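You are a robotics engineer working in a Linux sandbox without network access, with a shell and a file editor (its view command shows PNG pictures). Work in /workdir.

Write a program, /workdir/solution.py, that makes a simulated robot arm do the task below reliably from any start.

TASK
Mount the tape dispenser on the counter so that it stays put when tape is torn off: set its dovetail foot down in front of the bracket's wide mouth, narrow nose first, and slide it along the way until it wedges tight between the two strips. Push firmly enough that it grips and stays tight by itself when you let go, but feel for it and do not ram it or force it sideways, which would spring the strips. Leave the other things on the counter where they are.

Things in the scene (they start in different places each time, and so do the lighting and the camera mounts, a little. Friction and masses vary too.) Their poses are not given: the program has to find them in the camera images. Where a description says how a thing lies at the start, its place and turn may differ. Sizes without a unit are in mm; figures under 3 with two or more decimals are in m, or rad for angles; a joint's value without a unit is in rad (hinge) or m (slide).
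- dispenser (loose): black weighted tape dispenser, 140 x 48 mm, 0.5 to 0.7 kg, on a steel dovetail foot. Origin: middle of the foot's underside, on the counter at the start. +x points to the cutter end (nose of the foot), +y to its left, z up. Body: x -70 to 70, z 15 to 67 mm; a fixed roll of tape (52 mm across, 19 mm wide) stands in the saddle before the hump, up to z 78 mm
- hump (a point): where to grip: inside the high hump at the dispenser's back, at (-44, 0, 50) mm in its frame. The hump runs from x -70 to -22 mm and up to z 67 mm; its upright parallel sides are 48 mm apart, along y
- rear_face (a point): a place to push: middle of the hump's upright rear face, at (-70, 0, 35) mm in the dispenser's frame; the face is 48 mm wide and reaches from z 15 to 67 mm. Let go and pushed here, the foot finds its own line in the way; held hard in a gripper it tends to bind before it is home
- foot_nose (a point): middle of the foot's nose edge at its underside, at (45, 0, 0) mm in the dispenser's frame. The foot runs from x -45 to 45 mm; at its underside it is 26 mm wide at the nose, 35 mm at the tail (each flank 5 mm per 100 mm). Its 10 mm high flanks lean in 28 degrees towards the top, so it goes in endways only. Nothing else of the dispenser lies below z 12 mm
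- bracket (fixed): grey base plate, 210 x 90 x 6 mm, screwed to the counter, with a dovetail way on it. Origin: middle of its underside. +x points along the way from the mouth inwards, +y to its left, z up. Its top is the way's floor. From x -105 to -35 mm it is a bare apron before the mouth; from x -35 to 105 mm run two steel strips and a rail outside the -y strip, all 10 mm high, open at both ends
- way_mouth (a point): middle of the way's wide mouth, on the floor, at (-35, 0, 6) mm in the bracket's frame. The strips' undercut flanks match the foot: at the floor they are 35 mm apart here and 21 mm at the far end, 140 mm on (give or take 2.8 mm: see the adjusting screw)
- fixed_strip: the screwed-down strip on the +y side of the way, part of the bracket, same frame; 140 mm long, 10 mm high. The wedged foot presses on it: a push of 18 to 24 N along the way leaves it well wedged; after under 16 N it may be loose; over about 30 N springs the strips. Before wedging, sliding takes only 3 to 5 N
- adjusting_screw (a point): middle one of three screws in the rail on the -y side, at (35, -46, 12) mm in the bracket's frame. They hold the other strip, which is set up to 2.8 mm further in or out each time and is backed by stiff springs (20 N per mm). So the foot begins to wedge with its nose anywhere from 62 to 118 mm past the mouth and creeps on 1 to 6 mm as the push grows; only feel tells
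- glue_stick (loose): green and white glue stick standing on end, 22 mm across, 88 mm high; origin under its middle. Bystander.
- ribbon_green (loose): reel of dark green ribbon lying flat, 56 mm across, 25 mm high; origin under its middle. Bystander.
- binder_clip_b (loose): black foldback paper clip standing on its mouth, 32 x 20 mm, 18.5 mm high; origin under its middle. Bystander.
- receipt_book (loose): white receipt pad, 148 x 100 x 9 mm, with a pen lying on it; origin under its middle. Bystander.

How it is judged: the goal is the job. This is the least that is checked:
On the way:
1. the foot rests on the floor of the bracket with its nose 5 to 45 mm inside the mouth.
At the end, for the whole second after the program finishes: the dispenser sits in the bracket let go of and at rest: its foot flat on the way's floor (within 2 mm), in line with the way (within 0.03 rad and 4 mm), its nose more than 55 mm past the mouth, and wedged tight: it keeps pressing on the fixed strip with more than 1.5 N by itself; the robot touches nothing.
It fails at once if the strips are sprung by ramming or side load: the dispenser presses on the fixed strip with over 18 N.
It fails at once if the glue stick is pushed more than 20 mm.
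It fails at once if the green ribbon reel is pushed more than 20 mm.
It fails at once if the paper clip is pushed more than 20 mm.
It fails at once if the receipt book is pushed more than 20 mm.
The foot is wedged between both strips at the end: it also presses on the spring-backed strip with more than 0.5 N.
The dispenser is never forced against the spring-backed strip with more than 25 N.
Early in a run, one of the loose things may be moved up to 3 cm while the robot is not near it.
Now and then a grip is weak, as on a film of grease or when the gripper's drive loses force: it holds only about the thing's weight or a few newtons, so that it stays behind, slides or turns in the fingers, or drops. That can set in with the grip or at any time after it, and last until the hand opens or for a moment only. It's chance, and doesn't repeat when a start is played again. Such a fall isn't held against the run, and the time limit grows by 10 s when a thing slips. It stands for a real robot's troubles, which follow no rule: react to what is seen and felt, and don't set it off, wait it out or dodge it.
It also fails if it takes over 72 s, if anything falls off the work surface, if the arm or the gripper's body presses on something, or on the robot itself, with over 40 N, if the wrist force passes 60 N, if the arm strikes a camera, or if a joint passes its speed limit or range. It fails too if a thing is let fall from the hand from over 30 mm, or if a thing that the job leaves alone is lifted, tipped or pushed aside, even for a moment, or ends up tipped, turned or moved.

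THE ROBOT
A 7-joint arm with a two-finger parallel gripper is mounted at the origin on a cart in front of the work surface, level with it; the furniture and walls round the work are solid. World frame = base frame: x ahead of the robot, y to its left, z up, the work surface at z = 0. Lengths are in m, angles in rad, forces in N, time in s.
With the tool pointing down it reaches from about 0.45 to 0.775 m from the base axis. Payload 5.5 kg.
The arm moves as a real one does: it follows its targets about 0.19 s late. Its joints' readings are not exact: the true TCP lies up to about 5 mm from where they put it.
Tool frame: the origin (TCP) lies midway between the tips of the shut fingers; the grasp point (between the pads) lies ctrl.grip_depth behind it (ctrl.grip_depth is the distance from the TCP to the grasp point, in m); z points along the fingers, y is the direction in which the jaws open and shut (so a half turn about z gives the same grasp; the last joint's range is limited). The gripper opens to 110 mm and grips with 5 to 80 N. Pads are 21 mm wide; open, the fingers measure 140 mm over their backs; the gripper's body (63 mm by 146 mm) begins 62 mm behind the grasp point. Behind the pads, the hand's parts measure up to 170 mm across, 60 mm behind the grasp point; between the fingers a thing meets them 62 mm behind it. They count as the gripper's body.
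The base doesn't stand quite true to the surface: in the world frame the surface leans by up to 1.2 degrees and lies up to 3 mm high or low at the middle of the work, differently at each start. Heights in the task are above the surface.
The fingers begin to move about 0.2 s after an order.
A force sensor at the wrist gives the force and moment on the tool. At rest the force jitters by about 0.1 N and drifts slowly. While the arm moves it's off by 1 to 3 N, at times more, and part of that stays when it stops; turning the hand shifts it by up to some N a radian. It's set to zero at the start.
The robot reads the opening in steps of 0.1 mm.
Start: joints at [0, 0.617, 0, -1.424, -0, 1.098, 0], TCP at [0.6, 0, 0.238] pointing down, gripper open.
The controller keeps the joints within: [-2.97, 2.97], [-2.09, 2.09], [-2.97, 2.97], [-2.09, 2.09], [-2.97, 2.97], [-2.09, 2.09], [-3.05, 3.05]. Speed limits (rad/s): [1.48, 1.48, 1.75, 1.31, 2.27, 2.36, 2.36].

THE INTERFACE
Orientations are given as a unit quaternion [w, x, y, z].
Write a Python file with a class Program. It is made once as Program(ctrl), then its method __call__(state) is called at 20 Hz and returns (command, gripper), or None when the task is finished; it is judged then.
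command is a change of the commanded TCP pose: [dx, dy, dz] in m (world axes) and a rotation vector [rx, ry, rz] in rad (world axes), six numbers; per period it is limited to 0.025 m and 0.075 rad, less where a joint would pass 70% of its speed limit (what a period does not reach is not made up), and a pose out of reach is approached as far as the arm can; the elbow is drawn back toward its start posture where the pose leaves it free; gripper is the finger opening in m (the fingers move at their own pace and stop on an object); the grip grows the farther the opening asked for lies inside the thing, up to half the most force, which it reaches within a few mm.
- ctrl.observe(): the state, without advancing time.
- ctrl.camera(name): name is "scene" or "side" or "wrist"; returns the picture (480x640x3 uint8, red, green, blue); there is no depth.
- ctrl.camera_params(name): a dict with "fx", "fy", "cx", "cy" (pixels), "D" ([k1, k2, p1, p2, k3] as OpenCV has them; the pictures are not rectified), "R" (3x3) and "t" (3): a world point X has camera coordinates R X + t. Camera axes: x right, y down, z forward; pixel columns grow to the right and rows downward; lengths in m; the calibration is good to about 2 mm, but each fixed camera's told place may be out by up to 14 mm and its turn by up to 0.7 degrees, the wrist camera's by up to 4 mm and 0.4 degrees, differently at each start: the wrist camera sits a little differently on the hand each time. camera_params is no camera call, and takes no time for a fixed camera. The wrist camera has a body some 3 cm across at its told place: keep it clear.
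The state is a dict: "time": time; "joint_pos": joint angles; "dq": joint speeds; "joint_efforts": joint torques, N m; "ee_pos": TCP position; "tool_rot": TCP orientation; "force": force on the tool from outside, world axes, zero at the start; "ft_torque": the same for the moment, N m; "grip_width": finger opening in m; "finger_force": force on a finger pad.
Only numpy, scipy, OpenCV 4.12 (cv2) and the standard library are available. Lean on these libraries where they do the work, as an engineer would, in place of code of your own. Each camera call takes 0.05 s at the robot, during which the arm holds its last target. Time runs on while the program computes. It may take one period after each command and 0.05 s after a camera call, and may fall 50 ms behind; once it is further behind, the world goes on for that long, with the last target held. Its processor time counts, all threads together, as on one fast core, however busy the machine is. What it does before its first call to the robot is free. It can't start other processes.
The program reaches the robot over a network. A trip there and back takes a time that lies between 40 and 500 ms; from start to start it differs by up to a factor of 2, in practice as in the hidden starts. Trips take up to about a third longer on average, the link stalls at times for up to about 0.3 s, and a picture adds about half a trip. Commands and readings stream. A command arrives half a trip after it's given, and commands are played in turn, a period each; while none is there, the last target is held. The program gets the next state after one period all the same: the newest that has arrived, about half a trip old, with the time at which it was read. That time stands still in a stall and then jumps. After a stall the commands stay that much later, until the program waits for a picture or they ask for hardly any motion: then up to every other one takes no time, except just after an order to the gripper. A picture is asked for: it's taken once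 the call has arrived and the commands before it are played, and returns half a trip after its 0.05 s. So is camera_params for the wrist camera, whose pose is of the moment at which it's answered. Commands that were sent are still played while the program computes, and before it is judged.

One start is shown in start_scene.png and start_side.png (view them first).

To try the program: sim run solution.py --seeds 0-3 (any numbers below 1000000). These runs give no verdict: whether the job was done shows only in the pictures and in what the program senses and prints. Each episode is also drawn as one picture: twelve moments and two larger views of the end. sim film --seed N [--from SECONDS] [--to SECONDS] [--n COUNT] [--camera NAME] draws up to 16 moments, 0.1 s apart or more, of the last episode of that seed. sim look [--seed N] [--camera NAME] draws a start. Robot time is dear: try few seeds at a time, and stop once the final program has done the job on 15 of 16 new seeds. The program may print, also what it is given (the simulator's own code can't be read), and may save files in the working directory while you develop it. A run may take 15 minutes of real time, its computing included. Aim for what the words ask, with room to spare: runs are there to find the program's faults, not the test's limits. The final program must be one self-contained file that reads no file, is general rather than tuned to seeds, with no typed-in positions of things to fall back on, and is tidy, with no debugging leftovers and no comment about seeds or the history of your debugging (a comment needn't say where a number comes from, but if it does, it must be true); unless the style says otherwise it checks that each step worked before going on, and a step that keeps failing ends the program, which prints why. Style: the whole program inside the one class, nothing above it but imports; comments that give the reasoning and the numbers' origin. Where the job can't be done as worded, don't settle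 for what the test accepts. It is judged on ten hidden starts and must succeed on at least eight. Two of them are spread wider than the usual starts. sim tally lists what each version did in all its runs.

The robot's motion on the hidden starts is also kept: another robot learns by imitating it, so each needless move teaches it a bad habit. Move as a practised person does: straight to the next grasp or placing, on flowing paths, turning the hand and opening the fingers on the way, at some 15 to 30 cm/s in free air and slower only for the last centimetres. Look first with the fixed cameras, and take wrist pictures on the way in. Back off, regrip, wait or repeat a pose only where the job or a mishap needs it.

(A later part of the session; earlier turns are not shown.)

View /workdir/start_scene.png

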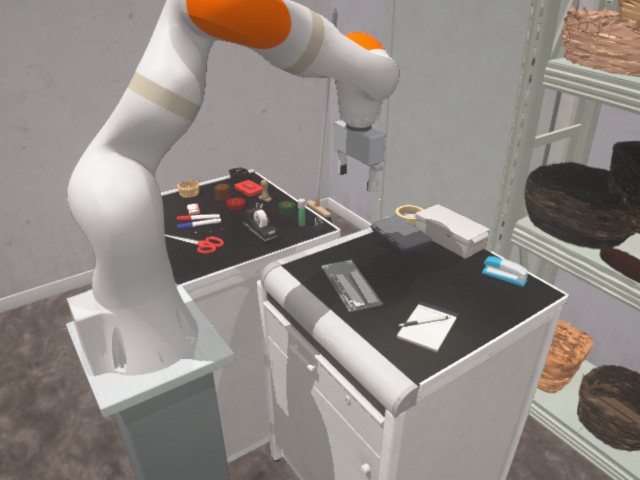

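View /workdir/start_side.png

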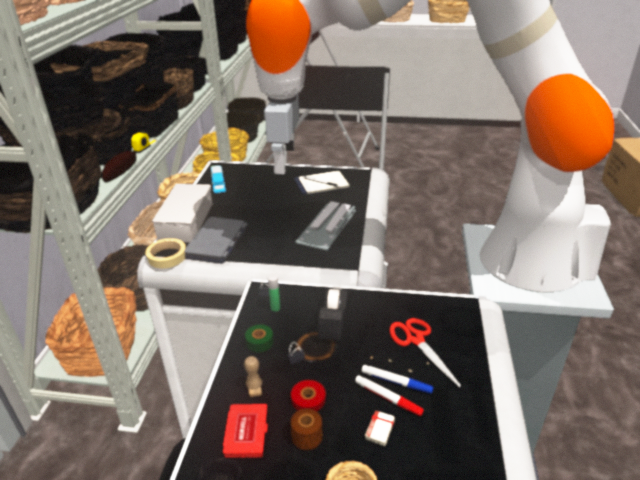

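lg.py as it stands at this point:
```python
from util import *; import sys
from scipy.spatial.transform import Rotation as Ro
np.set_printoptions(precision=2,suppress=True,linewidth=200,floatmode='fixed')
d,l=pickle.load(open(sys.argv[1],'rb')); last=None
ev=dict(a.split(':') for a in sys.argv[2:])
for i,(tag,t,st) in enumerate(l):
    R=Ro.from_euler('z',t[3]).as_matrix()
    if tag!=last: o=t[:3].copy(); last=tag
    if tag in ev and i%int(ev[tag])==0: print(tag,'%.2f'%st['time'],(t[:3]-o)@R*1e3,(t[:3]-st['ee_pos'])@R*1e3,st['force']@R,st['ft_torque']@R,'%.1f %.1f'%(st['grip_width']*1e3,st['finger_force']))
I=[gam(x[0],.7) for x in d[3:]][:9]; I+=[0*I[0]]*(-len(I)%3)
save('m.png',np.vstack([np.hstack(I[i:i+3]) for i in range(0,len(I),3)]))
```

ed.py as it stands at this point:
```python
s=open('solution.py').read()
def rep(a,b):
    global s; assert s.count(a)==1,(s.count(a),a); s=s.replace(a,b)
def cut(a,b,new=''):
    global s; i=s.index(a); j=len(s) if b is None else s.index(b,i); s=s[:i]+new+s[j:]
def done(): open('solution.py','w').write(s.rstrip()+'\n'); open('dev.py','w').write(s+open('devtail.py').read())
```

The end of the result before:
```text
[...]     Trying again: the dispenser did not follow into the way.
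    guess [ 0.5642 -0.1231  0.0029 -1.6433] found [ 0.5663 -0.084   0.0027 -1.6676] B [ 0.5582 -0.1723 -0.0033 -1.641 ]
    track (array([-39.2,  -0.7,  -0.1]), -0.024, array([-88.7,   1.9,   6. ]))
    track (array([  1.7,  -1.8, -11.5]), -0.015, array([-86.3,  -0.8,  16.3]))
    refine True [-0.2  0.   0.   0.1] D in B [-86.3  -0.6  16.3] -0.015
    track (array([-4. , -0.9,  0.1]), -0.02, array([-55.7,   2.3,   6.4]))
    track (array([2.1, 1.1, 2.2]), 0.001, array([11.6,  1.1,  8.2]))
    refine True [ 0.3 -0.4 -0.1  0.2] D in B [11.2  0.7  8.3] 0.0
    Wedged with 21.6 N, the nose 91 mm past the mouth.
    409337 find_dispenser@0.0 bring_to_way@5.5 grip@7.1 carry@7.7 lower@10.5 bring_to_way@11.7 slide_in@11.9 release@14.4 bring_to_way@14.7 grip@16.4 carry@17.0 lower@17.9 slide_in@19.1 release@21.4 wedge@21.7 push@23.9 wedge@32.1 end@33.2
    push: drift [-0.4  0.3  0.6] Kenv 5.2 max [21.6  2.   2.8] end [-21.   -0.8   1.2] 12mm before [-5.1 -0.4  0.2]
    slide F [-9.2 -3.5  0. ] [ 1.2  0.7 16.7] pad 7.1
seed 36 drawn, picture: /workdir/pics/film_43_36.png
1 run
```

```bash
cd /workdir; cat dev.py > inj.py; cat >> inj.py <<'E'
Dev=Program
class Program(Dev):
    def run(s):
        s.target=s.measured(); p=yield from s.find_dispenser(s.survey())
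        while s.state['time']<10.5: yield s.command(s.target)
        s.track_dispenser(s.look_wrist(),p)
        yield from s.find_dispenser(p)
E
sim run inj.py --seeds 10; python3 lg.py data/r409337.pkl carry:1 | tail -18
```

```bash
cd /workdir; cat solution.py | sed -n 1,420p
```

```text
seed 10: ran (15.3 s, 0.74 s of it while the program computed)
  peaks (forces smoothed over 0.04 s; joint_speed as a share of its limit): {'wrist_N': 1.64, 'joint_speed': 0.61}
  printed:
    guess [ 0.4975  0.3042  0.     -1.5708] found [ 0.503   0.2949 -0.0001 -1.601 ] B [ 0.6145 -0.1482 -0.006  -1.8198]
    track (array([1.6, 0.4, 0.6]), 0.008, array([-400.4, -216.6,    6.4]))
    track (array([-0.1, -0.3, -0.2]), -0.0, array([-400.5, -216.9,    6.2]))
    guess [ 0.5033  0.2932  0.0004 -1.5931] found [ 0.5095  0.2725  0.0012 -1.5895] B [ 0.6145 -0.1482 -0.006  -1.8198]
    track (array([-1. ,  0.1, -1.4]), -0.004, array([-383. , -205.6,    5.8]))
    427373 find_dispenser@0.0 end@5.3 find_dispenser@10.5 end@13.5
seed 10 drawn, picture: /workdir/pics/film_44_10.png
1 run
carry 17.01 [0.00 0.00 0.00] [-0.10 -0.02  0.88] [-1.00 -3.45 -3.92] [-0.01  0.03 -0.06] 47.4 39.8
carry 17.06 [-0.00 -0.00  2.52] [-0.14  0.03  3.45] [-0.59 -2.06 -2.35] [ 0.09 -0.11 -0.02] 47.4 39.7
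carry 17.11 [-0.00 -0.00  5.50] [-0.12  0.05  6.44] [-0.05 -2.12 -2.57] [ 0.11 -0.22 -0.01] 47.4 39.7
carry 17.17 [ 0.00 -0.00  8.48] [-0.12  0.04  9.39] [ 0.14 -2.06 -2.55] [ 0.11 -0.24 -0.01] 47.4 39.7
carry 17.22 [-0.00 -0.00 11.46] [-0.12  0.02 12.39] [ 0.22 -2.14 -2.43] [ 0.11 -0.25 -0.00] 47.4 39.7
carry 17.26 [-0.00 -0.00 14.44] [-0.10  0.02 15.36] [ 0.12 -1.98 -2.51] [ 0.12 -0.25 -0.01] 47.4 39.7
carry 17.31 [-0.00 -0.00 17.41] [-0.11  0.00 18.31] [ 0.15 -2.10 -2.51] [ 0.11 -0.26 -0.01] 47.4 39.7
carry 17.37 [ 0.09 -0.20 19.72] [-0.02 -0.11 20.55] [ 0.04 -2.28 -4.75] [ 0.08 -0.17  0.00] 47.4 39.7
carry 17.39 [ 0.35 -0.78 20.79] [ 0.26 -0.65 21.52] [-1.00 -2.61 -6.22] [ 0.02  0.02 -0.01] 47.4 39.7
carry 17.43 [ 0.63 -1.44 21.10] [ 0.62 -1.21 21.27] [-1.55 -3.02 -7.02] [-0.04  0.19 -0.03] 47.4 39.7
carry 17.49 [ 0.72 -1.66 21.12] [ 0.73 -1.39 19.67] [-1.41 -2.78 -6.06] [-0.02  0.17 -0.02] 47.4 39.7
carry 17.56 [ 0.72 -1.66 21.12] [ 0.76 -1.39 16.87] [-1.23 -3.16 -6.70] [-0.03  0.16 -0.03] 47.4 39.7
carry 17.62 [ 0.72 -1.66 21.12] [ 0.76 -1.43 13.92] [-1.65 -2.96 -5.83] [-0.02  0.17 -0.03] 47.4 39.7
carry 17.66 [ 0.72 -1.66 21.12] [ 0.74 -1.41 11.70] [-1.56 -2.66 -5.92] [-0.02  0.17 -0.03] 47.4 39.7
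carry 17.68 [ 0.72 -1.66 21.12] [ 0.75 -1.47 10.73] [-1.57 -2.77 -6.09] [-0.02  0.17 -0.03] 47.4 39.7
carry 17.76 [ 0.72 -1.66 21.12] [ 0.70 -1.38  6.31] [-1.57 -1.92 -5.79] [-0.00  0.17 -0.03] 47.4 39.7
carry 17.81 [ 0.72 -1.66 21.12] [ 0.61 -1.20  4.18] [-1.93 -2.06 -5.21] [-0.01  0.17 -0.03] 47.4 39.7
carry 17.86 [ 0.72 -1.66 21.12] [ 0.49 -0.85  2.65] [-1.36 -2.42 -5.62] [-0.02  0.16 -0.03] 47.4 39.7
```

```text
from collections import deque
from functools import cache
from types import SimpleNamespace

import cv2
import numpy as np
from scipy.interpolate import BSpline
from scipy.optimize import least_squares
from scipy.spatial import KDTree
from scipy.spatial.transform import Rotation


class Program:
    """Mounts the tape dispenser: grips its hump, sets it on the bracket's apron, starts
    its nose into the way, lets go, and wedges it with the shut fingertips by feel.

    A thing's pose is [x, y, z, heading]; the hand's target adds a forward tilt. The
    hand heads where its camera is, so the camera rides over the dispenser's nose and
    sees the held dispenser and the bracket in one picture: its mounting error cancels.

    Readings come some 0.4 s after their command, too late to stop a stiff contact.
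    So every move by feel keeps the target within a short lead of the measured
    position, which bounds the force at lead x stiffness however slow the link is.
    """

    class Failure(Exception):
        """A step kept failing; the text says why."""

    PERIOD = 0.05
    ATTEMPTS = 4
    SPEED = 0.28                # m/s in free air
    TURN_SPEED = 1.15           # rad/s; keeps the last joint under the controller's 70 %
    ACCELERATION = 0.7          # m/s^2
    GENTLE = 0.06               # m/s for the last or first centimetres

    OPEN = 0.066                # 9 mm each side of the 48 mm hump, slim among the clutter
    CLAMP = 0.030               # far enough inside the hump for the full grip
    EASED = 0.04725             # a hold of about 7 N, in which the dispenser can turn and give
    GRASP = (-0.036, 0, 0.045)  # in the hump, forward for less leverage, pads all on its sides
    LOOKOUT = (-0.005, 0, 0.145)    # TCP from where the camera sees the whole dispenser
    BRINK = (-0.036, 0, 0.080)  # TCP just clear of the hump and the roll
    # The foot clears the reel and the clips' wire handles (35 mm, measured), yet stays
    # low, so that a dispenser that slips has little way to fall.
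    CARRY_HEIGHT = 0.043
    APRON_HEIGHT = 0.022        # from here the plate's edges show well beside the held body

    NOSE, REAR = 0.045, -0.070  # along the dispenser, from the task
    WEIGHT = 5.9                # N, the middle of the task's 0.5 to 0.7 kg
    MOUTH, FLOOR = -0.035, 0.006    # on the bracket, from the task
    SET_DOWN_DEPTH = -0.008     # nose before the mouth; the weight is then well over the plate
    RELEASE_DEPTH = 0.030       # the tightest way still leaves 3.2 mm of play here
    WAY_LINE = 0.0012           # near the tightest way's middle, 1.4 mm towards the fixed strip
    PUSH_HEIGHT = 0.027         # low on the rear face, so that the push hardly tips the foot
    PUSH_TILT = 0.15            # fingertips lead, so that only they touch
    FINGER_REACH = 0.009        # from the TCP to where a fingertip touches, measured
    PUSH_FORCE = 20.0           # the lag adds 1 to 2 N: the middle of the 18 to 24 N asked for

    FLOOR_STIFFNESS = 25e3      # N/m of target, held dispenser on the plate; 14 to 28 N/mm measured
    ARM_STIFFNESS = 10.5e3      # N/m, the arm alone along the way, measured
    # Arm and wedge in series measured 2 to 3 N/mm. With this figure even the task's
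    # shortest creep (17 N in 1 mm, 6.5 N/mm with the arm) stays under 30 N.
    WEDGE_STIFFNESS = 5e3

    def __init__(self, ctrl):
        cv2.setNumThreads(1)
        self.ctrl = ctrl
        self.make_shapes()
        self.grasp_tcp = np.array(self.GRASP) - [0, 0, ctrl.grip_depth]
        self.opening = self.OPEN
        self.state = self.target = self.last_held = None
        self.fresh = True
        self.wrenches = deque(maxlen=8)
        self.script = self.run()

    def __call__(self, state):
        self.take_in(state)
        try:
            return next(self.script, None)
        except self.Failure as failure:
            print(f"Stopped: {failure}")
            return None

    # ------------------------------------------------------------------- the job

    def run(self):
        self.target = self.measured()
        pose = yield from self.find_dispenser(self.survey())
        for attempt in range(1, self.ATTEMPTS + 1):
            trouble, pose = yield from self.bring_to_way(pose)
            if trouble is None:
                break
            if attempt == self.ATTEMPTS:
                raise self.Failure(f"the foot is not in the way after {attempt} tries: {trouble}")
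            print(f"Trying again: {trouble}.")
            pose = yield from self.find_again(pose)
            if self.started(pose):
                break
        yield from self.wedge(pose)

    def survey(self):
        """From the start pose: the bracket, the tall clutter and roughly the dispenser."""
        params = self.ctrl.camera_params("wrist")
        R, tool = np.array(params["R"]), self.tool()
        self.hand_eye = params, R @ tool, (-R.T @ params["t"] - self.state["ee_pos"]) @ tool
        for _ in range(self.ATTEMPTS):
            self.fixed_views = [self.look_fixed(name) for name in ("scene", "side")]
            self.bracket = self.locate_bracket(self.fixed_views, self.look_wrist())
            guesses = [] if self.bracket is None else self.spot_dispenser(self.fixed_views)
            if guesses:
                return guesses[0]
        raise self.Failure("cannot see the " + ("bracket" if self.bracket is None else "dispenser"))

    def find_dispenser(self, guess):
        """Go over the guess and measure there; failing that, ask the fixed cameras anew."""
        guesses = [guess]
        for k in range(3):
            if k == 1:
                views = [self.look_fixed(name) for name in ("scene", "side")]
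                for view, first in zip(views, self.fixed_views):
                    view.origin = first.origin
                guesses += self.spot_dispenser(views)
            if k == len(guesses):
                break
            lookout = self.hand_at(guesses[k], self.LOOKOUT)
            rise = lookout[2] - self.target[2]
            # From down beside the dispenser, the fingers must clear it before going sideways.
            clear = [self.raised(self.target, share * rise) for share in (0.4, 0.8)] if rise > 0.03 else []
            yield from self.move(clear + [lookout])
            yield from self.arrive(0.020)
            pose = self.locate_dispenser(self.look_wrist(), guesses[k])
            if not self.standing(pose):
                continue
            # It can still be nudged until the hand is right at it, so the picture that
            # counts is taken with the fingertips just over the hump.
            brink = self.hand_at(pose, self.BRINK)
            yield from self.move([self.raised(brink, 0.025), brink])
            yield from self.arrive(0.005)
            pose = self.track_dispenser(self.look_wrist(), pose)
            if self.standing(pose):
                return pose
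        raise self.Failure("cannot find the dispenser standing upright")

    def find_again(self, guess):
        """After a mishap: stay put if the dispenser still stands between the open fingers."""
        pose = self.track_dispenser(self.look_wrist(), guess)
        if self.standing(pose):
            ahead, side, _ = self.to_local(self.under_hand(), pose[:3])
            if abs(ahead) < 0.045 and abs(side) < 0.008 and abs(self.wrap(pose[3] - self.target[3])) < 0.1:
                return pose
            guess = pose
        return (yield from self.find_dispenser(guess))

    def bring_to_way(self, pose):
        """From over the dispenser to letting go of it with its nose in the way. Returns
        what went wrong (or None) and where the dispenser should now be."""
        grasp = self.hand_at(pose, self.grasp_tcp)
        # The curve joins the grasp's vertical while the tips are still above the hump.
        height = self.target[2] - grasp[2]
        yield from self.move([self.raised(grasp, share * height) for share in (0.95, 0.6, 0)], gentle_end=0.012)
        yield from self.hold(2)
        empty = self.wrench(4)
        if not (yield from self.grip()):
            yield from self.release()
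            return "no firm grip on the hump", pose

        if not (yield from self.carry(pose, empty)):
            return "the dispenser slipped on the way", self.last_held

        view = self.look_wrist()
        held = self.track_dispenser(view, self.under_hand())
        shift = np.zeros(3) if held is None else self.to_local(self.under_hand(), held[:3])
        # A nose that has merely sagged comes level again as the foot is set down.
        if held is None or abs(shift[0]) > 0.006 or abs(shift[2]) > 0.015:
            yield from self.put_down(self.bracket[2] + self.FLOOR, empty)
            return "the dispenser shifted in the fingers", self.last_held
        if not self.refine_bracket(view, held):
            yield from self.put_down(self.bracket[2] + self.FLOOR, empty)
            return "the bracket does not show beside the dispenser", self.last_held

        tcp = self.grasp_tcp - shift * [1, 1, 0]
        seat = self.hand_at(self.in_line(self.SET_DOWN_DEPTH), tcp)
        # The full grip may hold it 2 degrees askew, about half of which goes once it is eased.
        seat[3] += self.wrap(self.target[3] - held[3]) / 2
        hanging = np.r_[self.wrench(2)[:2], empty[2] - self.WEIGHT]
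        yield from self.lower(seat, held)
        if not (yield from self.wait_for(lambda: self.wrench()[2] - hanging[2] > 1, 1.5)):
            yield from self.release()
            return "the foot did not meet the apron", self.under_hand()
        if not (yield from self.slide_in(tcp, hanging)):
            yield from self.move([np.r_[seat[:2], self.target[2:]]], speed=self.GENTLE, guarded=False)
            yield from self.arrive()
            yield from self.release()
            return "the foot caught in the mouth", self.under_hand()

        yield from self.release()
        pose = self.track_dispenser(self.look_wrist(), self.under_hand())
        if not (yield from self.wait_for(lambda: self.state["grip_width"] > 0.055, 1)):
            raise self.Failure("the fingers do not open")
        if pose is None or not self.started(pose):
            return "the dispenser did not follow into the way", self.under_hand()
        return None, pose

    def grip(self):
        self.opening = self.CLAMP
        return (yield from self.wait_for(self.gripping, 1.2))

    def gripping(self):
        """The pads are the hump's 48 mm apart and press with most of their 40 N."""
        return abs(self.state["grip_width"] - 0.048) < 0.003 and self.state["finger_force"] > 30

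    def release(self):
        """Returns once the fingers' 0.2 s delay has passed in the stream of commands."""
        self.opening = self.OPEN
        yield from self.hold(6)

    def carry(self, pose, empty):
        """Lift and carry to over the apron. After a slip, let go safely and return False."""
        start = self.target.copy()
        seat = self.hand_at(self.in_line(self.SET_DOWN_DEPTH), self.grasp_tcp)
        goal = self.raised(seat, self.APRON_HEIGHT)
        if np.linalg.norm((seat - start)[:2]) < 0.06:
            # Picked up again at the bracket. A nose under the strips must come out endways.
            out = start - max(self.depth(pose) + 0.005, 0) * np.r_[self.turned(self.bracket[3])[:, 0], 0, 0]
            points = [self.raised(out, share * (goal[2] - start[2])) for share in (0.02, 0.2, 0.7, 1)]
        else:
            top, over = self.raised(start, self.CARRY_HEIGHT), self.raised(seat, self.CARRY_HEIGHT - self.FLOOR)
            bend = self.bend_round_clutter(top, over)
            points = [self.raised(top, -0.012), top, top + 0.1 * (bend - top), bend, over + 0.2 * (bend - over), over]
        path = self.route(points + [goal], gentle_start=0.020)
        for target in path:
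            load = self.wrench(3) - empty
            aloft = self.state["ee_pos"][2] - start[2] > 0.008
            turn = abs(self.measured()[3] - start[3])
            # Its 5 to 7 N hang 33 mm ahead of the pads: 0.2 N m, unless its nose stayed down.
            # Turning the hand shifts the sensor, by some 7 N a radian.
            nose_down = turn < 0.05 and load[3:] @ self.turned(start[3])[:, 1] < 0.03
            if (not self.gripping() or (aloft and (load[2] > -2 or nose_down))
                    or np.hypot(*load[:2]) > 9 + 8 * turn):
                break
            yield self.command(target)
        else:
            yield from self.arrive()
            return True

        # Counter edges lie on the way, so what is still between the pads goes gently to the
        # nearer of the two places known to be flat: where it stood, or the apron.
        spot = min(start, goal, key=lambda end: np.linalg.norm((end - self.target)[:2]))
        points = [self.raised(spot, self.target[2] - spot[2])]
        if self.distance(points[0] - self.target) > 0.02:       # a little higher: the nose may hang low
            points = [self.raised(point, 0.020) for point in (self.target, points[0])]
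        for target in self.route(points, speed=0.12):
            if self.state["grip_width"] < 0.044:
                break
            yield self.command(target)
        yield from self.arrive()
        yield from self.put_down(pose[2] if spot is start else self.bracket[2] + self.FLOOR, empty)
        return False

    def bend_round_clutter(self, start, goal):
        """Middle control point of the carry: on the straight line, unless that would bring
        the load within 35 mm of something tall, or nearer than it already stands."""
        middle = (start + goal) / 2
        tall = self.tall_things(self.fixed_views)
        tall = tall[np.linalg.norm(tall - self.to_world(start, [0.04, 0, 0])[:2], axis=1) > 0.04]    # not its own roll
        if not len(tall):
            return middle
        tree = KDTree(tall)
        across = np.r_[start[1] - goal[1], goal[0] - start[0], 0, 0, 0]
        u = np.linspace(0, 1, 25)[:, None]
        costs = {}
        for bow in np.linspace(-0.5, 0.5, 21):
            path = start + u * (goal - start) + 2 * u * (1 - u) * bow * across
            ahead = np.c_[np.cos(path[:, 3]), np.sin(path[:, 3])]
            # Three discs cover the fingers' backs and the dispenser.
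            room = np.min([tree.query(path[:, :2] + x * ahead)[0] - radius
                           for x, radius in ((0, 0.040), (0.045, 0.030), (0.088, 0.033))], axis=0)
            costs[bow] = np.maximum(min(0.035, room[0]) - room, 0).max() + 0.01 * abs(bow)
        return middle + min(costs, key=costs.get) * across

    def lower(self, seat, held):
        """Lower the hand to seat, easing the grip just before the foot lands. The foot then
        lies flat by itself, and the pictures' 2 mm of height error only slide the pads."""
        height = self.target[2] - seat[2]
        if held is not None:
            # A sagging nose hangs about twice as low as the roll, being twice as far from the pads.
            height = min(height, 0.004 + 2 * max(self.under_hand()[2] - held[2], 0))
        above = self.raised(seat, max(height, (self.target[2] - seat[2]) / 2))
        hanging = self.wrench()[2]
        for target in self.route([above, seat], speed=0.03):
            if self.wrench()[2] - hanging > 25:
                break
            if target[2] - seat[2] < height:
                self.opening = self.EASED
            yield self.command(target)
        self.opening = self.EASED

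    def put_down(self, ground, empty):
        """Lower the dispenser and let go; if it no longer hangs in the fingers, only let go."""
        if self.state["grip_width"] > 0.0465 and self.wrench(3)[2] - empty[2] < -1.5:
            held = self.track_dispenser(self.look_wrist(), self.under_hand())
            yield from self.lower(np.r_[self.target[:2], ground + self.grasp_tcp[2], self.target[3:]], held)
            yield from self.arrive()
        yield from self.release()

    def slide_in(self, tcp, hanging):
        """Slide the lightly held foot into the mouth, giving way upwards and sideways."""
        axes = self.turned(self.bracket[3])
        at_mouth = self.MOUTH - self.NOSE + tcp[0]
        goal = at_mouth + self.RELEASE_DEPTH
        for _ in self.periods(10):
            force = (self.wrench()[:3] - hanging) @ axes
            here = self.to_local(self.bracket, self.state["ee_pos"])
            aim = self.to_local(self.bracket, self.target[:3])
            # More than the floor's friction (0.55 of the load at most, measured) is a catch.
            if -force[0] > 6 + 0.55 * max(force[2], 0) or abs(force[1]) > 10:
                yield self.command(np.r_[self.state["ee_pos"], self.target[3:]])
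                return here[0] > at_mouth + 0.010       # once inside, it finds its line when let go
            if here[0] > goal - 0.006:
                return True
            # Slower until the nose is surely inside, as it could butt on a strip's end.
            lead = 0.007 if here[0] < at_mouth + 0.003 else 0.014
            forward = np.clip(min((here[0] + lead - aim[0]) / 2, goal - aim[0]), 0, 0.03 * self.PERIOD)
            sideways = 2e-5 * (force[1] - np.clip(force[1], -2, 2)) * self.fresh
            upwards = 0.08 * max(force[2] - 1.5 * self.WEIGHT, 0) / self.FLOOR_STIFFNESS * self.fresh
            yield self.command(self.target + np.r_[axes @ [forward, sideways, upwards], 0, 0])
        return False

    def wedge(self, pose):
        """Go behind the dispenser, shut the fingers, push it tight, draw back and check."""
        for _ in range(2):
            behind = self.hand_at(self.in_line(self.depth(pose), 0),
                                  [self.REAR - self.FINGER_REACH - 0.012, 0, self.PUSH_HEIGHT], self.PUSH_TILT)
            height = self.target[2] - behind[2]
            yield from self.move([self.raised(behind, 0.8 * height), behind], speed=0.15, guarded=False)
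            yield from self.arrive(0.010)
            self.opening = 0.0
            if not (yield from self.wait_for(lambda: self.state["grip_width"] < 0.004, 1.5)):
                yield from self.release()
                raise self.Failure("the fingers do not shut behind the dispenser")
            force, depth = yield from self.push()

            back = self.target - np.r_[0.012 * self.turned(self.bracket[3])[:, 0], 0, 0]
            yield from self.move([back, self.raised(back, 0.065)], gentle_start=0.006, guarded=False)
            yield from self.arrive()
            view = self.look_wrist()
            felt = self.in_line(depth, 0)
            pose = self.track_dispenser(view, felt)
            seen = pose is not None and self.refine_bracket(view, pose)
            pose = pose if seen else felt
            # No way wedges short of 62 mm, so a stop before that is a jam.
            if force > 18 and self.on_floor(pose, 0.058):
                print(f"Wedged with {force:.1f} N, the nose {1000 * self.depth(pose):.0f} mm past the mouth"
                      + ("." if seen else " (by feel; the last picture was unclear)."))
                return
        raise self.Failure(f"not seated: {force:.1f} N with the nose {1000 * depth:.0f} mm past the mouth")

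    def push(self):
        """Push along the way up to the wedging force. Returns that force and the nose's depth."""
        axes = self.turned(self.bracket[3])
        zero = self.wrench(5)
        to_depth = self.FINGER_REACH - self.REAR + self.NOSE - self.MOUTH
        for _ in self.periods(30):
            force = (self.wrench() - zero)[:3] @ axes
            thrust = max(-force[0], 0)
            depth = self.to_local(self.bracket, self.state["ee_pos"])[0] + to_depth
            aim = self.to_local(self.bracket, self.target[:3])[0] + to_depth
            if thrust > self.PUSH_FORCE or depth > 0.135:       # the loosest way is tight by 124 mm
                break
            # Lead by what would give 23 N in a stiff wedge; freely where none can be yet.
            limit = depth + thrust / self.ARM_STIFFNESS + (23 - thrust) / self.WEDGE_STIFFNESS
            if thrust < 7:
                limit = max(limit, min(depth + 0.012, 0.058))
            # A creep of 0.8 mm/s finishes the push where the arm is softer than assumed.
            forward = np.clip((limit - aim) / 2, 0.0008 * self.PERIOD * self.fresh, 0.03 * self.PERIOD)
            # The fingertips cling to the face, so they must follow it up and sideways, or floor
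            # and flank friction would eat the push. The gains are low enough for the lag.
            give = [0, 2.5e-5, 8e-6] * (force - np.clip(force, -0.3, 0.3)) * (self.fresh and thrust > 1.5)
            yield self.command(self.target + np.r_[axes @ (give + [forward, 0, 0]), 0, 0])
        for _ in self.periods(0.4):     # the commands under way still add to it
            yield self.command(self.target)
            thrust = max(thrust, (zero - self.wrench(2))[:3] @ axes[:, 0])
        return thrust, depth

    # -------------------------------------------------------- sensing and moving

    def take_in(self, state):
        self.fresh = self.state is None or state["time"] > self.state["time"]
        if self.fresh:
            self.state = state
            self.wrenches.append(np.r_[state["force"], state["ft_torque"]])
            if self.opening < self.OPEN and state["grip_width"] > 0.044:
                self.last_held = self.under_hand() * [1, 1, 0, 1]       # where to look if it drops

    def wrench(self, count=1):
        return np.mean(list(self.wrenches)[-count:], axis=0)

    def tool(self):
        return Rotation.from_quat(self.state["tool_rot"], scalar_first=True).as_matrix()

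    def measured(self):
        """The hand's pose in the form of a target."""
        tool = self.tool()
        return np.r_[self.state["ee_pos"], np.arctan2(-tool[1, 0], -tool[0, 0]), np.arcsin(-tool[2, 0])]

    def command(self, target):
        new, old = (Rotation.from_euler("ZY", [t[3], np.pi - t[4]]) for t in (target, self.target))
        change = np.r_[target[:3] - self.target[:3], (new * old.inv()).as_rotvec()]
        self.target = np.array(target)
        return change, self.opening

    def periods(self, seconds):
        """Loop for so long by the robot's clock, which stands still while the link stalls."""
        end = self.state["time"] + seconds
        while self.state["time"] < end:
            yield

    def hold(self, count):
        for _ in range(count):
            yield self.command(self.target)
```

```bash
cd /workdir; python3 - <<'E'
from ed import *
cut("            # Its 5 to 7 N hang","                break\n            yield self.command(target)\n        else:","""            # Its 5 to 7 N hang 33 mm ahead of the pads: 0.2 N m, unless its nose stayed down.
            nose_down = turn < 0.05 and load[3:] @ self.turned(start[3])[:, 1] < 0.03
            # Turning the hand shifts the sensor, by up to 7 N a radian as measured.
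            snagged = np.hypot(*load[:2]) > 9 + 8 * turn
            if not self.gripping() or (aloft and (load[2] > -2 or nose_down or snagged)):
""")
rep("measured 2 to 3 N/mm","measured 2 to 4 N/mm")
rep("So every move by feel keeps the target within a short lead of the measured\n    position, which bounds the force at lead x stiffness however slow the link is.","So the foot lands and enters in a light grip that slips before it can force anything,\n    and the push keeps its target within a short lead of the measured position, which\n    bounds the force at lead x stiffness even when the link stalls.")
done()
E
sed -n '421,$p' solution.py; sim run solution.py --seeds 100-105
```

```text

    def wait_for(self, condition, seconds):
        for _ in self.periods(seconds):
            if condition():
                break
            yield self.command(self.target)
        return condition()

    def arrive(self, within=0.003):
        """Let the arm catch up; a picture asked for then finds it within half a millimetre."""
        if not (yield from self.wait_for(lambda: self.distance(self.measured() - self.target) < within, 1.5)):
            self.target = self.measured()       # the controller dropped part of the move

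    def distance(self, change):
        """Length of a change of target; a turn counts as the way covered in the same time."""
        return np.maximum(np.linalg.norm(change[..., :3], axis=-1),
                          np.linalg.norm(change[..., 3:], axis=-1) * self.SPEED / self.TURN_SPEED)

    def route(self, points, speed=SPEED, gentle_start=0.0, gentle_end=0.0):
        """One target per period along a curve that rounds the corners at the given points."""
        points = np.array([self.target, *points])
        degree = min(2, len(points) - 1)
        knots = np.r_[[0] * degree, np.linspace(0, 1, len(points) - degree + 1), [1] * degree]
        curve = BSpline(knots, points, degree)(np.linspace(0, 1, 400))
        steps = self.distance(np.diff(curve, axis=0)) + 1e-9
        along = np.r_[0, np.cumsum(steps)]
        # Bends are taken at no more than the set acceleration: a jolt tips the load in the pads.
        directions = np.diff(curve[:, :3], axis=0) / steps[:, None]
        bending = np.linalg.norm(np.diff(directions, axis=0), axis=1) / steps[1:]
        caps = np.r_[0, np.minimum(self.ACCELERATION / (bending + 1e-6), speed ** 2), 0]
        gentle = (along < gentle_start) | (along > along[-1] - gentle_end)
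        caps[gentle] = np.minimum(caps[gentle], self.GENTLE ** 2)
        speeds = np.sqrt((caps + 2 * self.ACCELERATION * abs(along - along[:, None])).min(1))
        times = np.r_[0, np.cumsum(2 * steps / (speeds[1:] + speeds[:-1]))]
        ticks = np.linspace(0, times[-1], int(times[-1] / self.PERIOD) + 2)[1:]
        return np.column_stack([np.interp(ticks, times, column) for column in curve.T])

    def move(self, points, guarded=True, **pace):
        """Follow a route. A guarded one should touch nothing, and ends the job if it does."""
        free = self.wrench()[2]
        for target in self.route(points, **pace):
            if guarded and self.wrench()[2] - free > 15:
                self.target, sent = self.measured(), self.target
                yield np.r_[self.target[:3] - sent[:3], 0, 0, 0], self.opening
                raise self.Failure("the hand came down on something")
            yield self.command(target)

    # ------------------------------------------------------------------ geometry

    def make_shapes(self):
        """Corners of convex solids. Sizes are the task's; the roll's x, the cutter and the
        body's side profile, which it does not give, were measured in wrist pictures."""
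        def prism(profile_mm, half_width_mm):
            return np.array([(x, side * half_width_mm, z) for x, z in profile_mm for side in (-1, 1)]) / 1000

        turn = np.linspace(0, 2 * np.pi, 36, endpoint=False)
        self.roll = prism(np.c_[4 + 26 * np.cos(turn), 52 + 26 * np.sin(turn)], 9.5)
        self.roll_centre = self.roll.mean(0)
        self.roll_top = np.maximum(self.roll, [-1, -1, 0.038])      # the saddle hides the rest
        self.hub = prism(np.c_[4 + 14 * np.cos(turn), 52 + 14 * np.sin(turn)], 10.5)
        self.cutter = prism([(69.7, 31.6), (72, 31.6), (72, 38.6), (69.7, 38.6)], 10.1)
        self.hump = prism([(-70, 15), (-70, 55), (-57, 67), (-30, 67), (-22, 55), (-22, 15)], 24)
        self.body = prism([(-70, 15), (-70, 33), (68, 33), (68, 15)], 24)
        self.plate = prism([(-105, 0), (-105, 6), (105, 6), (105, 0)], 45)

    @staticmethod
    def wrap(angle):
        return (angle + np.pi) % (2 * np.pi) - np.pi

    @staticmethod
    def turned(heading):
        c, s = np.cos(heading), np.sin(heading)
        return np.array([[c, -s, 0], [s, c, 0], [0, 0, 1]])

    @staticmethod
    def raised(target, height):
        return target + [0, 0, height, 0, 0]

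    def to_world(self, pose, points):
        return np.asarray(points) @ self.turned(pose[3]).T + pose[:3]

    def to_local(self, pose, points):
        return (np.asarray(points) - pose[:3]) @ self.turned(pose[3])

    def hand_at(self, pose, point, tilt=0.0):
        return np.r_[self.to_world(pose, point), self.wrap(pose[3]), tilt]

    def from_roll(self, centre, heading):
        return np.r_[centre - self.turned(heading) @ self.roll_centre, heading]

    def under_hand(self):
        """Pose of a dispenser that sits in the fingers as it was meant to."""
        hand = self.measured()
        return np.r_[self.to_world(hand, -self.grasp_tcp), hand[3]]

    def in_line(self, depth, side=WAY_LINE):
        """Pose of the dispenser on the bracket's floor with its nose so far past the mouth."""
        return np.r_[self.to_world(self.bracket, [self.MOUTH + depth - self.NOSE, side, self.FLOOR]), self.bracket[3]]

    def depth(self, pose):
        return self.to_local(self.bracket, pose[:3])[0] + self.NOSE - self.MOUTH

    def on_floor(self, pose, depth):
        """In line on the bracket's floor (not up on the 10 mm strips), at least so deep."""
        _, side, height = self.to_local(self.bracket, pose[:3])
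        return (depth < self.depth(pose) < 0.14 and abs(side) < 0.007 and abs(height - self.FLOOR) < 0.006
                and abs(self.wrap(pose[3] - self.bracket[3])) < 0.08)

    @staticmethod
    def standing(pose):
        """Found, and at the height of the leaning counter or the bracket: a white thing
        of another size would seem to float or to be sunk."""
        return pose is not None and -0.014 < pose[2] < 0.024

    def started(self, pose):
        return self.on_floor(pose, 0.005)

    # ------------------------------------------------------------------- cameras

    @staticmethod
    def make_view(image, params, R, origin):
        K = np.array([[params["fx"], 0, params["cx"]], [0, params["fy"], params["cy"]], [0, 0, 1]])
        return SimpleNamespace(image=image, K=K, D=np.asarray(params["D"], float), R=R, origin=origin,
                               grey=cv2.cvtColor(image, cv2.COLOR_RGB2GRAY).astype(np.float32))

    def look_fixed(self, name):
        params = self.ctrl.camera_params(name)
        R = np.array(params["R"])
        return self.make_view(self.ctrl.camera(name), params, R, -R.T @ params["t"])

    def look_wrist(self):
        """The camera's pose comes from the hand's, which saves a trip over the network."""
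        image = self.ctrl.camera("wrist")
        self.take_in(self.ctrl.observe())
        params, R, origin = self.hand_eye
        tcp, tool = self.state["ee_pos"], self.tool()
        view = self.make_view(image, params, R @ tool.T, tcp + tool @ origin)
        # What shows of the gripper's body and the fingers, with a few mm to spare.
        finger = self.state["grip_width"] / 2 + np.array([-0.002, 0.020])
        boxes = [((-0.026, 0.026), (-0.09, 0.09), (-0.074, -0.075))]
        boxes += [((-0.015, 0.015), side * finger, (0.002, -0.075)) for side in (-1, 1)]
        self.blank(view, [np.stack(np.meshgrid(*box), -1).reshape(-1, 3) @ tool.T + tcp for box in boxes])
        return view

    def blank(self, view, solids):
        """Mark what these solids hide as unseen."""
        for corners in solids:
            cv2.fillConvexPoly(view.grey, cv2.convexHull(self.project(view, corners).astype(np.int32)), np.nan)

    @staticmethod
    def project(view, points):
        """OpenCV's lens model, written out because cv2.projectPoints also builds a
        Jacobian, which is too slow for whole maps while the robot's clock runs."""
        cam = (points - view.origin) @ view.R.T
        depth = np.maximum(cam[..., 2], 1e-3)
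        x, y = np.clip(cam[..., 0] / depth, -1, 1), np.clip(cam[..., 1] / depth, -1, 1)
        k1, k2, p1, p2, k3 = view.D
        r2 = x * x + y * y
        radial = 1 + r2 * (k1 + r2 * (k2 + r2 * k3)) + 2 * (p1 * y + p2 * x)
        return np.stack([view.K[0, 0] * (x * radial + p2 * r2) + view.K[0, 2],
                         view.K[1, 1] * (y * radial + p1 * r2) + view.K[1, 2]], -1)

    @staticmethod
    def rays(view, pixels):
        flat = cv2.undistortPoints(np.asarray(pixels, float).reshape(-1, 1, 2), view.K, view.D)[:, 0]
        rays = np.c_[flat, np.ones(len(flat))] @ view.R
        return rays / np.linalg.norm(rays, axis=1, keepdims=True)

    def on_plane(self, view, pixels, z):
        rays = self.rays(view, pixels)
        return view.origin + rays * (z - view.origin[2]) / np.minimum(rays[:, 2:], -1e-3)

    @staticmethod
    def sample(image, pixels, outside=np.nan):
        return cv2.remap(image, pixels.astype(np.float32), None, cv2.INTER_LINEAR,
                         borderMode=cv2.BORDER_CONSTANT, borderValue=outside)

    def outline(self, view, solid, pose):
        """Points every 3 px round a solid's silhouette (in its own frame) and their
        outward normals in the picture."""
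        pixels = self.project(view, self.to_world(pose, solid))
        hull = cv2.convexHull(pixels.astype(np.float32), returnPoints=False).ravel()
        hull = np.r_[hull, hull[0]]
        sides = np.diff(pixels[hull], axis=0)
        lengths = np.linalg.norm(sides, axis=1)
        ends = np.r_[0, np.cumsum(lengths)]
        at = np.arange(1.5, ends[-1], 3)
        i = np.searchsorted(ends, at) - 1
        share = ((at - ends[i]) / lengths[i])[:, None]
        return (solid[hull[i]] * (1 - share) + solid[hull[i + 1]] * share,
                np.c_[sides[i, 1], -sides[i, 0]] / lengths[i, None])

    def fit_edges(self, view, edges, guess, spread, reaches):
        """Pull a model onto the bright-to-dark edges of a picture.

        edges(q) gives the model's points to match at pose q and their normals, pointing
        to the dark side. spread says how far the pose is expected to lie from guess,
        reaches how many pixels each round searches. Returns the pose, and the count and
        share of edge points that agree with it."""
        shade = np.sqrt(view.grey)      # evens out lit and shadowed stretches
        q = np.array(guess, float)
        for reach in reaches:
            points, normals = edges(q)
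            pixels = self.project(view, self.to_world(q, points))
            steps = np.arange(-reach - 1, reach + 1.1, 0.5)
            profiles = self.sample(shade, pixels[:, None] + normals[:, None] * steps[:, None])
            in_view = np.isfinite(profiles[:, len(steps) // 2])
            drops, steps = np.nan_to_num(profiles[:, :-4] - profiles[:, 4:]), steps[2:-2]
            best = drops.max(1, keepdims=True)
            # Take the outermost strong drop: those further in are shadows on the thing itself.
            last = np.where(drops >= best / 2, steps, -np.inf).max(1, keepdims=True)
            drops *= abs(steps - last + 1.5) <= 2.5
            weights = np.maximum(drops - drops.max(1, keepdims=True) / 2, 0)
            seen = in_view & (best[:, 0] > 1.2)
            if seen.sum() < 12:
                return SimpleNamespace(pose=q, count=0, share=0.0)
            points, normals, weights = points[seen], normals[seen], weights[seen]
            found = pixels[seen] + normals * (weights @ steps / weights.sum(1))[:, None]

            def misfit(p):
                across = ((self.project(view, self.to_world(p, points)) - found) * normals).sum(1)
                return np.r_[across, (p - guess) / spread]

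            fit = least_squares(misfit, q, x_scale=spread, loss="cauchy", f_scale=reach / 5, max_nfev=8)
            q = fit.x
        count = int(np.sum(abs(fit.fun[:len(points)]) < 1.2))
        return SimpleNamespace(pose=q, count=count, share=count / in_view.sum())

    # ------------------------------------------------------ finding the dispenser

    @staticmethod
    def tones(view, least_black=0):
        """Three maps from 0 to 1: white (as the tape roll is), anything but black, and coloured."""
        red, green, blue = cv2.split(view.image)
        low = cv2.min(cv2.min(red, green), blue).astype(np.float32)
        high = cv2.max(cv2.max(red, green), blue).astype(np.float32)
        colour = np.maximum(0.75 * high - low, 0)
        # Glare lifts the level of black, differently across the picture.
        darkest = cv2.blur(cv2.erode(cv2.blur(high, (5, 5)), np.ones((61, 61))), (31, 31))
        black = np.maximum(np.minimum(darkest, 70) + 25, least_black)
        span = np.minimum(255 - black, 112)
        return np.clip(cv2.merge([(low - 2 * colour - black) / span, (high - black) / span, (colour - 5) / 25]), 0, 1)

    def match_dispenser(self, view, tones, centre, headings, reach, shrink=1):
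        """Slide a sketch of the dispenser (white roll and cutter on a black body), its
        roll near centre, over the picture. Per heading: best score, roll's pixel."""
        pixel = self.project(view, centre)
        scale = view.K[0, 0] / np.linalg.norm(centre - view.origin) / shrink
        half, slack = int(0.09 * scale), int(reach * scale) + 1
        size = 2 * (half + slack) + 1
        window = cv2.warpAffine(tones, np.c_[np.eye(2) / shrink, half + slack - pixel / shrink], (size, size))
        # Weights on the three tones for: nothing, body, roll, cutter, a rim round the roll, hub.
        worth = np.array([[0, 0, 0], [0, -1, -1], [1, 0, -1], [0.15, 0, 0], [-0.6, 0, -0.6], [0, 0, 0]])
        scores, pixels = [], []
        for heading in headings:
            pose = self.from_roll(centre, heading)
            eye = self.to_local(pose, view.origin)
            far, near = (self.hump, 1), (self.cutter, 3)
            if eye[0] < -0.03:
                far, near = near, far
            hub = [(self.hub[self.hub[:, 1] * eye[1] > 0], 5)] if abs(eye[1]) > 0.02 else []
            sketch = np.zeros((2 * half + 1, 2 * half + 1), np.uint8)
            for solid, label in [(self.body, 1), far, (self.roll_top, 2), *hub, near]:
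                flat = (self.project(view, self.to_world(pose, solid)) - pixel) / shrink + half
                cv2.fillConvexPoly(sketch, cv2.convexHull(np.rint(flat).astype(np.int32)), label)
            sketch[(cv2.dilate((sketch == 2).view(np.uint8), np.ones((7, 7))) > 0) & (sketch < 2)] = 4
            weights = worth / np.maximum(np.bincount(sketch.ravel(), minlength=6), 1)[:, None]
            fits = cv2.matchTemplate(window, weights.astype(np.float32)[sketch], cv2.TM_CCORR)
            _, score, _, at = cv2.minMaxLoc(fits)
            scores.append(score)
            pixels.append(pixel + (np.array(at) - slack) * shrink)
        return np.array(scores), np.array(pixels)

    @staticmethod
    def closest_points(views, a, b):
        """Where rays a of the first view and b of the second pass nearest each other."""
        base, cos = views[1].origin - views[0].origin, (a * b).sum(-1)
        return (views[0].origin + a * ((a @ base - cos * (b @ base)) / (1 - cos ** 2))[..., None],
                views[1].origin + b * ((cos * (a @ base) - b @ base) / (1 - cos ** 2))[..., None])

    def spot_dispenser(self, views):
        """Rough poses from the two fixed cameras, best first: white spots whose rays meet
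        within reach at the roll's height, ranked by how well the sketch fits there."""
        tones, rays, alone = [self.tones(view) for view in views], [], []
        for view, tone in zip(views, tones):
            # The roll spans some 10 x 20 px; paper and counter edges are larger patches.
            white = tone[..., 0]
            blob = cv2.GaussianBlur(white, (0, 0), 3) - cv2.GaussianBlur(white, (0, 0), 5)
            rows, cols = np.nonzero((blob == cv2.dilate(blob, np.ones((7, 7)))) & (blob > 0.05))
            rays.append(self.rays(view, np.c_[cols, rows]))
            _, labels, stats, _ = cv2.connectedComponentsWithStats((white > 0.5).view(np.uint8))
            small = (stats[:, 2:4].max(1) < 40) & (stats[:, cv2.CC_STAT_AREA] > 50)
            alone.append(small[labels[rows, cols]])
        ends = self.closest_points(views, rays[0][:, None], rays[1][None])
        middle = np.mean(ends, axis=0)
        # The roll's brightest spot shows at about z 66 mm.
        miss = np.hypot(np.linalg.norm(ends[0] - ends[1], axis=-1), middle[..., 2] - 0.066)
        radius = np.hypot(middle[..., 0], middle[..., 1])
        in_reach = (radius > 0.40) & (radius < 0.80) & (middle[..., 0] > 0)
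        headings, found = np.radians(np.arange(-180, 180, 18)), []
        # From afar the two ends can look alike. When in doubt, first try the reading that needs
        # less turning on the way to the bracket; the wrist camera has the last word.
        leaning = 0.12 * np.cos(headings - self.bracket[3])

        @cache
        def match(k, spot):
            view, ray = views[k], rays[k][spot]
            centre = view.origin + ray * (self.roll_centre[2] - view.origin[2]) / ray[2]
            return self.match_dispenser(view, tones[k], centre, headings, 0.015)

        for i, j in np.argwhere((miss < 0.035) & in_reach & (alone[0][:, None] | alone[1])):
            if any(alone[k][spot] and match(k, spot)[0].max() < 0.4 for k, spot in ((0, i), (1, j))):
                continue        # the real one scores 0.5 or more in each picture
            scores, pixels = zip(match(0, i), match(1, j))
            scores = sum(scores) + leaning
            best = scores.argmax()
            a, b = self.closest_points(views, *(self.rays(view, at[best])[0] for view, at in zip(views, pixels)))
            pose = self.from_roll((a + b) / 2, headings[best])
            doubt = 10 * np.hypot(pose[2], np.linalg.norm(a - b) / 2) + 0.15 * (not (alone[0][i] and alone[1][j]))
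            found.append((scores[best] - doubt, pose * [1, 1, 0, 1]))
        poses = []
        for _, pose in sorted(found, key=lambda item: -item[0]):
            if all(np.linalg.norm(pose[:2] - other[:2]) > 0.05 for other in poses):
                poses.append(pose)
        return poses

    def fit_roll(self, view, guess, spread, reaches):
        """The dispenser's pose from the outline of its roll, or None if that does not fit."""
        def edges(q):
            points, normals = self.outline(view, self.roll, q)
            # The hub, some 28 mm across, bulges out of the middle of each side.
            lengthwise = np.cross([0, 1, 0], self.to_local(q, view.origin) - self.roll_centre)
            clear = abs((points - self.roll_centre) @ lengthwise) > 0.014 * np.linalg.norm(lengthwise)
            return points[clear], normals[clear]

        fit = self.fit_edges(view, edges, guess, spread, reaches)
        return fit.pose if fit.share > 0.68 and fit.count > 30 else None

    def cutter_shows(self, view, pose):
        fit = self.fit_edges(view, lambda q: self.outline(view, self.cutter, q), pose,
                             [0.002, 0.002, 0.001, 0.005], (5, 3))
        return fit.share > 0.85 and fit.count > 20

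    def locate_dispenser(self, view, guess, reach=0.10):
        """Pose of the dispenser from a wrist picture, or None."""
        # Over the black mat the camera may open up until the body comes out light grey:
        # the later passes then take only what is brighter than that for white.
        for least_black in (0, 160, 220):
            tones = cv2.blur(self.tones(view, least_black) * np.isfinite(view.grey)[..., None], (3, 3))
            centre, heading = self.to_world(guess, self.roll_centre), guess[3]
            for turns, within in ((np.arange(-180, 180, 20), reach), (np.arange(-15, 16, 5), 0.012)):
                headings = heading + np.radians(turns)
                scores, pixels = self.match_dispenser(view, tones, centre, headings, within, shrink=4)
                centre = self.on_plane(view, pixels[scores.argmax()], centre[2])[0]
                heading = headings[scores.argmax()]
            # The roll looks the same from either end. Keep the end that was expected
            # unless the cutter plainly shows at the other.
            heading = guess[3] + self.wrap(2 * (heading - guess[3])) / 2
            pose = self.fit_roll(view, self.from_roll(centre, heading), [0.02, 0.02, 0.01, 0.3], (12, 8, 5, 3))
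            if pose is not None:
                reverse = self.from_roll(self.to_world(pose, self.roll_centre), pose[3] + np.pi)
                return reverse if self.cutter_shows(view, reverse) and not self.cutter_shows(view, pose) else pose
        return None

    def track_dispenser(self, view, expected):
        """As locate_dispenser, but quick when the dispenser is about where it should be."""
        pose = self.fit_roll(view, expected, [0.005, 0.005, 0.005, 0.03], (18, 10, 5, 3))
        return self.locate_dispenser(view, expected, 0.04) if pose is None else pose

    # -------------------------------------------------------- finding the bracket

    def plate_scores(self, view, grid, headings):
        """How much a 210 x 90 mm light patch framed by black mat shows at each cell of
        a 5 mm grid, per heading. What the camera cannot see counts for nothing."""
        top = self.sample(cv2.blur(np.nan_to_num(view.grey, nan=-1e4), (3, 3)), self.project(view, grid), -1e4)
        seen = top >= 0
        mat = cv2.morphologyEx(cv2.medianBlur(np.where(seen, top, np.float32(255)), 3),
                               cv2.MORPH_OPEN, np.ones((27, 27)))
        light = (np.clip((top - mat - 25) / 12, -1, 1) * seen).astype(np.float32)
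        cells = np.stack([*np.meshgrid(*[np.arange(-28, 29) * 0.005] * 2), np.zeros((57, 57))], -1)
        scores = []
        for heading in headings:
            beyond = (abs(cells @ self.turned(heading))[..., :2] - [0.105, 0.045]).max(-1)
            inside, frame = beyond < 0, (beyond > 0.005) & (beyond < 0.022)
            scores.append(cv2.filter2D(light, -1, inside / inside.sum() - frame / frame.sum(),
                                       borderType=cv2.BORDER_CONSTANT))
        return scores

    def fit_bracket(self, view, guess, spread, reaches):
        def edges(q):
            points, normals = self.outline(view, self.plate, q)
            # The rail and the strips' ends stand out over the rest of the plate's outline.
            bare = (points[:, 0] < -0.040) | ((points[:, 1] > 0.0449) & (points[:, 0] < 0.09))
            return points[bare], normals[bare]

        return self.fit_edges(view, edges, guess, spread, reaches)

    def ribbing(self, view, pose):
        """Amount of lengthwise edges where this pose puts the strips (an apron has none)."""
        patch = np.stack(np.meshgrid(np.arange(0.038, 0.1, 0.001), np.arange(-0.04, 0.04, 0.001), [0.012]), -1)
        top = np.log(self.sample(view.grey, self.project(view, self.to_world(pose, patch[:, :, 0]))) + 10)
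        top = (top[:, :-2] + top[:, 1:-1] + top[:, 2:]) / 3
        ribs = np.ma.masked_invalid(np.clip(abs(top[2:] - top[:-2]), 0.02, 0.06) - 0.02)
        return float(np.ma.filled(np.ma.median(ribs.mean(0)), 0.004))

    def locate_bracket(self, fixed_views, wrist_view):
        """Pose of the bracket from the three pictures of the start, or None. Also shifts
        each fixed view so that it has the plate where the wrist camera has it, at z = 0."""
        grid = self.work_grid(0.008)
        headings = np.radians(np.arange(-180, 0, 10))
        # At their slant the fixed cameras may be 40 mm out: they pick the place, the wrist camera the cell.
        scores = np.array(self.plate_scores(wrist_view, grid, headings))
        fixed_scores = [self.plate_scores(view, grid, headings) for view in fixed_views]
        for maps in fixed_scores:
            scores += [cv2.dilate(score, np.ones((17, 17))) for score in maps]
        k, row, col = np.unravel_index(scores.argmax(), scores.shape)
        ends = [np.r_[grid[row, col, :2], 0, heading] for heading in headings[k] + np.array([0, np.pi])]
        guess = max(ends, key=lambda pose: self.ribbing(wrist_view, pose))
        fit = self.fit_bracket(wrist_view, guess, [0.03, 0.03, 0.004, 0.3], (20, 12, 6, 3))
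        if fit.share < 0.7:
            return None
        near = np.linalg.norm(grid - grid[row, col], axis=-1) < 0.06
        for view, maps in zip(fixed_views, fixed_scores):
            rough = np.r_[grid[near][maps[k][near].argmax(), :2], fit.pose[2:]]
            own = self.fit_bracket(view, rough, [0.03, 0.03, 0.0005, 0.02], (9, 5, 3))
            if own.share > 0.7:
                view.origin += np.r_[fit.pose[:2], 0] - own.pose[:3]
        return fit.pose

    def refine_bracket(self, view, dispenser):
        """Measure the bracket anew from what shows of it round the dispenser."""
        self.blank(view, [self.to_world(dispenser, solid * [1, 1.1, 1]) for solid in (self.body, self.hump)])
        fit = self.fit_bracket(view, self.bracket, [0.005, 0.005, 0.004, 0.01], (20, 10, 5, 3))
        seen = fit.share > 0.6 and fit.count > 50
        if seen:
            self.bracket = fit.pose
        return seen

    # ------------------------------------------------------ the rest of the counter

    @staticmethod
    def work_grid(z):
        """Points 5 mm apart at height z over all that the arm reaches ahead of it."""
        return np.stack(np.meshgrid(np.arange(0.2, 0.92, 0.005), np.arange(-0.7, 0.7, 0.005), [z]), -1)[:, :, 0]

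    def tall_things(self, views):
        """Places where both fixed cameras see the same colour 45 mm up, as on the glue stick."""
        grid = self.work_grid(0.045)
        labs = []
        for view in views:
            top = self.sample(view.image, self.project(view, grid), 0)
            lamp = np.percentile(view.image[::8, ::8], 85, axis=(0, 1))      # the room is mostly white
            labs.append(cv2.cvtColor((top * (lamp.min() / lamp)).astype(np.uint8), cv2.COLOR_RGB2Lab) - 128.0)
        tall = np.zeros(grid.shape[:2], bool)
        for hue in np.radians(np.arange(0, 360, 30)):
            masks = [(np.hypot(lab[..., 1], lab[..., 2]) > 13)
                     & (abs(self.wrap(np.arctan2(lab[..., 2], lab[..., 1]) - hue)) < 0.4) for lab in labs]
            tall |= np.all([cv2.dilate(mask.view(np.uint8), np.ones((3, 3))) for mask in masks], axis=0)
        return grid[tall][:, :2]
seed 100: ran (25.0 s, 0.79 s of it while the program computed)
  peaks (forces smoothed over 0.04 s; joint_speed as a share of its limit): {'wrist_N': 20.5, 'joint_speed': 0.56}
  printed:
    Wedged with 20.8 N, the nose 87 mm past the mouth.
seed 101: ran (22.75 s, 1.02 s of it while the program computed)
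  peaks (forces smoothed over 0.04 s; joint_speed as a share of its limit): {'wrist_N': 22.01, 'joint_speed': 0.6}
  printed:
    Wedged with 22.0 N, the nose 70 mm past the mouth.
seed 102: ran (28.33 s, 0.78 s of it while the program computed)
  peaks (forces smoothed over 0.04 s; joint_speed as a share of its limit): {'wrist_N': 22.51, 'joint_speed': 0.59}
  printed:
    Wedged with 22.3 N, the nose 97 mm past the mouth.
seed 103: ran (28.41 s, 1.08 s of it while the program computed)
  peaks (forces smoothed over 0.04 s; joint_speed as a share of its limit): {'wrist_N': 22.57, 'joint_speed': 0.57}
  printed:
    Wedged with 22.6 N, the nose 115 mm past the mouth.
seed 104: ran (22.68 s, 0.88 s of it while the program computed)
  peaks (forces smoothed over 0.04 s; joint_speed as a share of its limit): {'wrist_N': 22.53, 'joint_speed': 0.56}
  printed:
    Wedged with 22.3 N, the nose 79 mm past the mouth.
seed 105: ran (26.84 s, 0.86 s of it while the program computed)
  peaks (forces smoothed over 0.04 s; joint_speed as a share of its limit): {'wrist_N': 22.19, 'joint_speed': 0.62}
  printed:
    Wedged with 21.9 N, the nose 95 mm past the mouth.
seed 100 drawn, picture: /workdir/pics/film_50_100.png
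seed 101 drawn, picture: /workdir/pics/film_50_101.png
seed 102 drawn, picture: /workdir/pics/film_50_102.png
seed 103 drawn, picture: /workdir/pics/film_50_103.png
seed 104 drawn, picture: /workdir/pics/film_50_104.png
seed 105 drawn, picture: /workdir/pics/film_50_105.png
6 run
```

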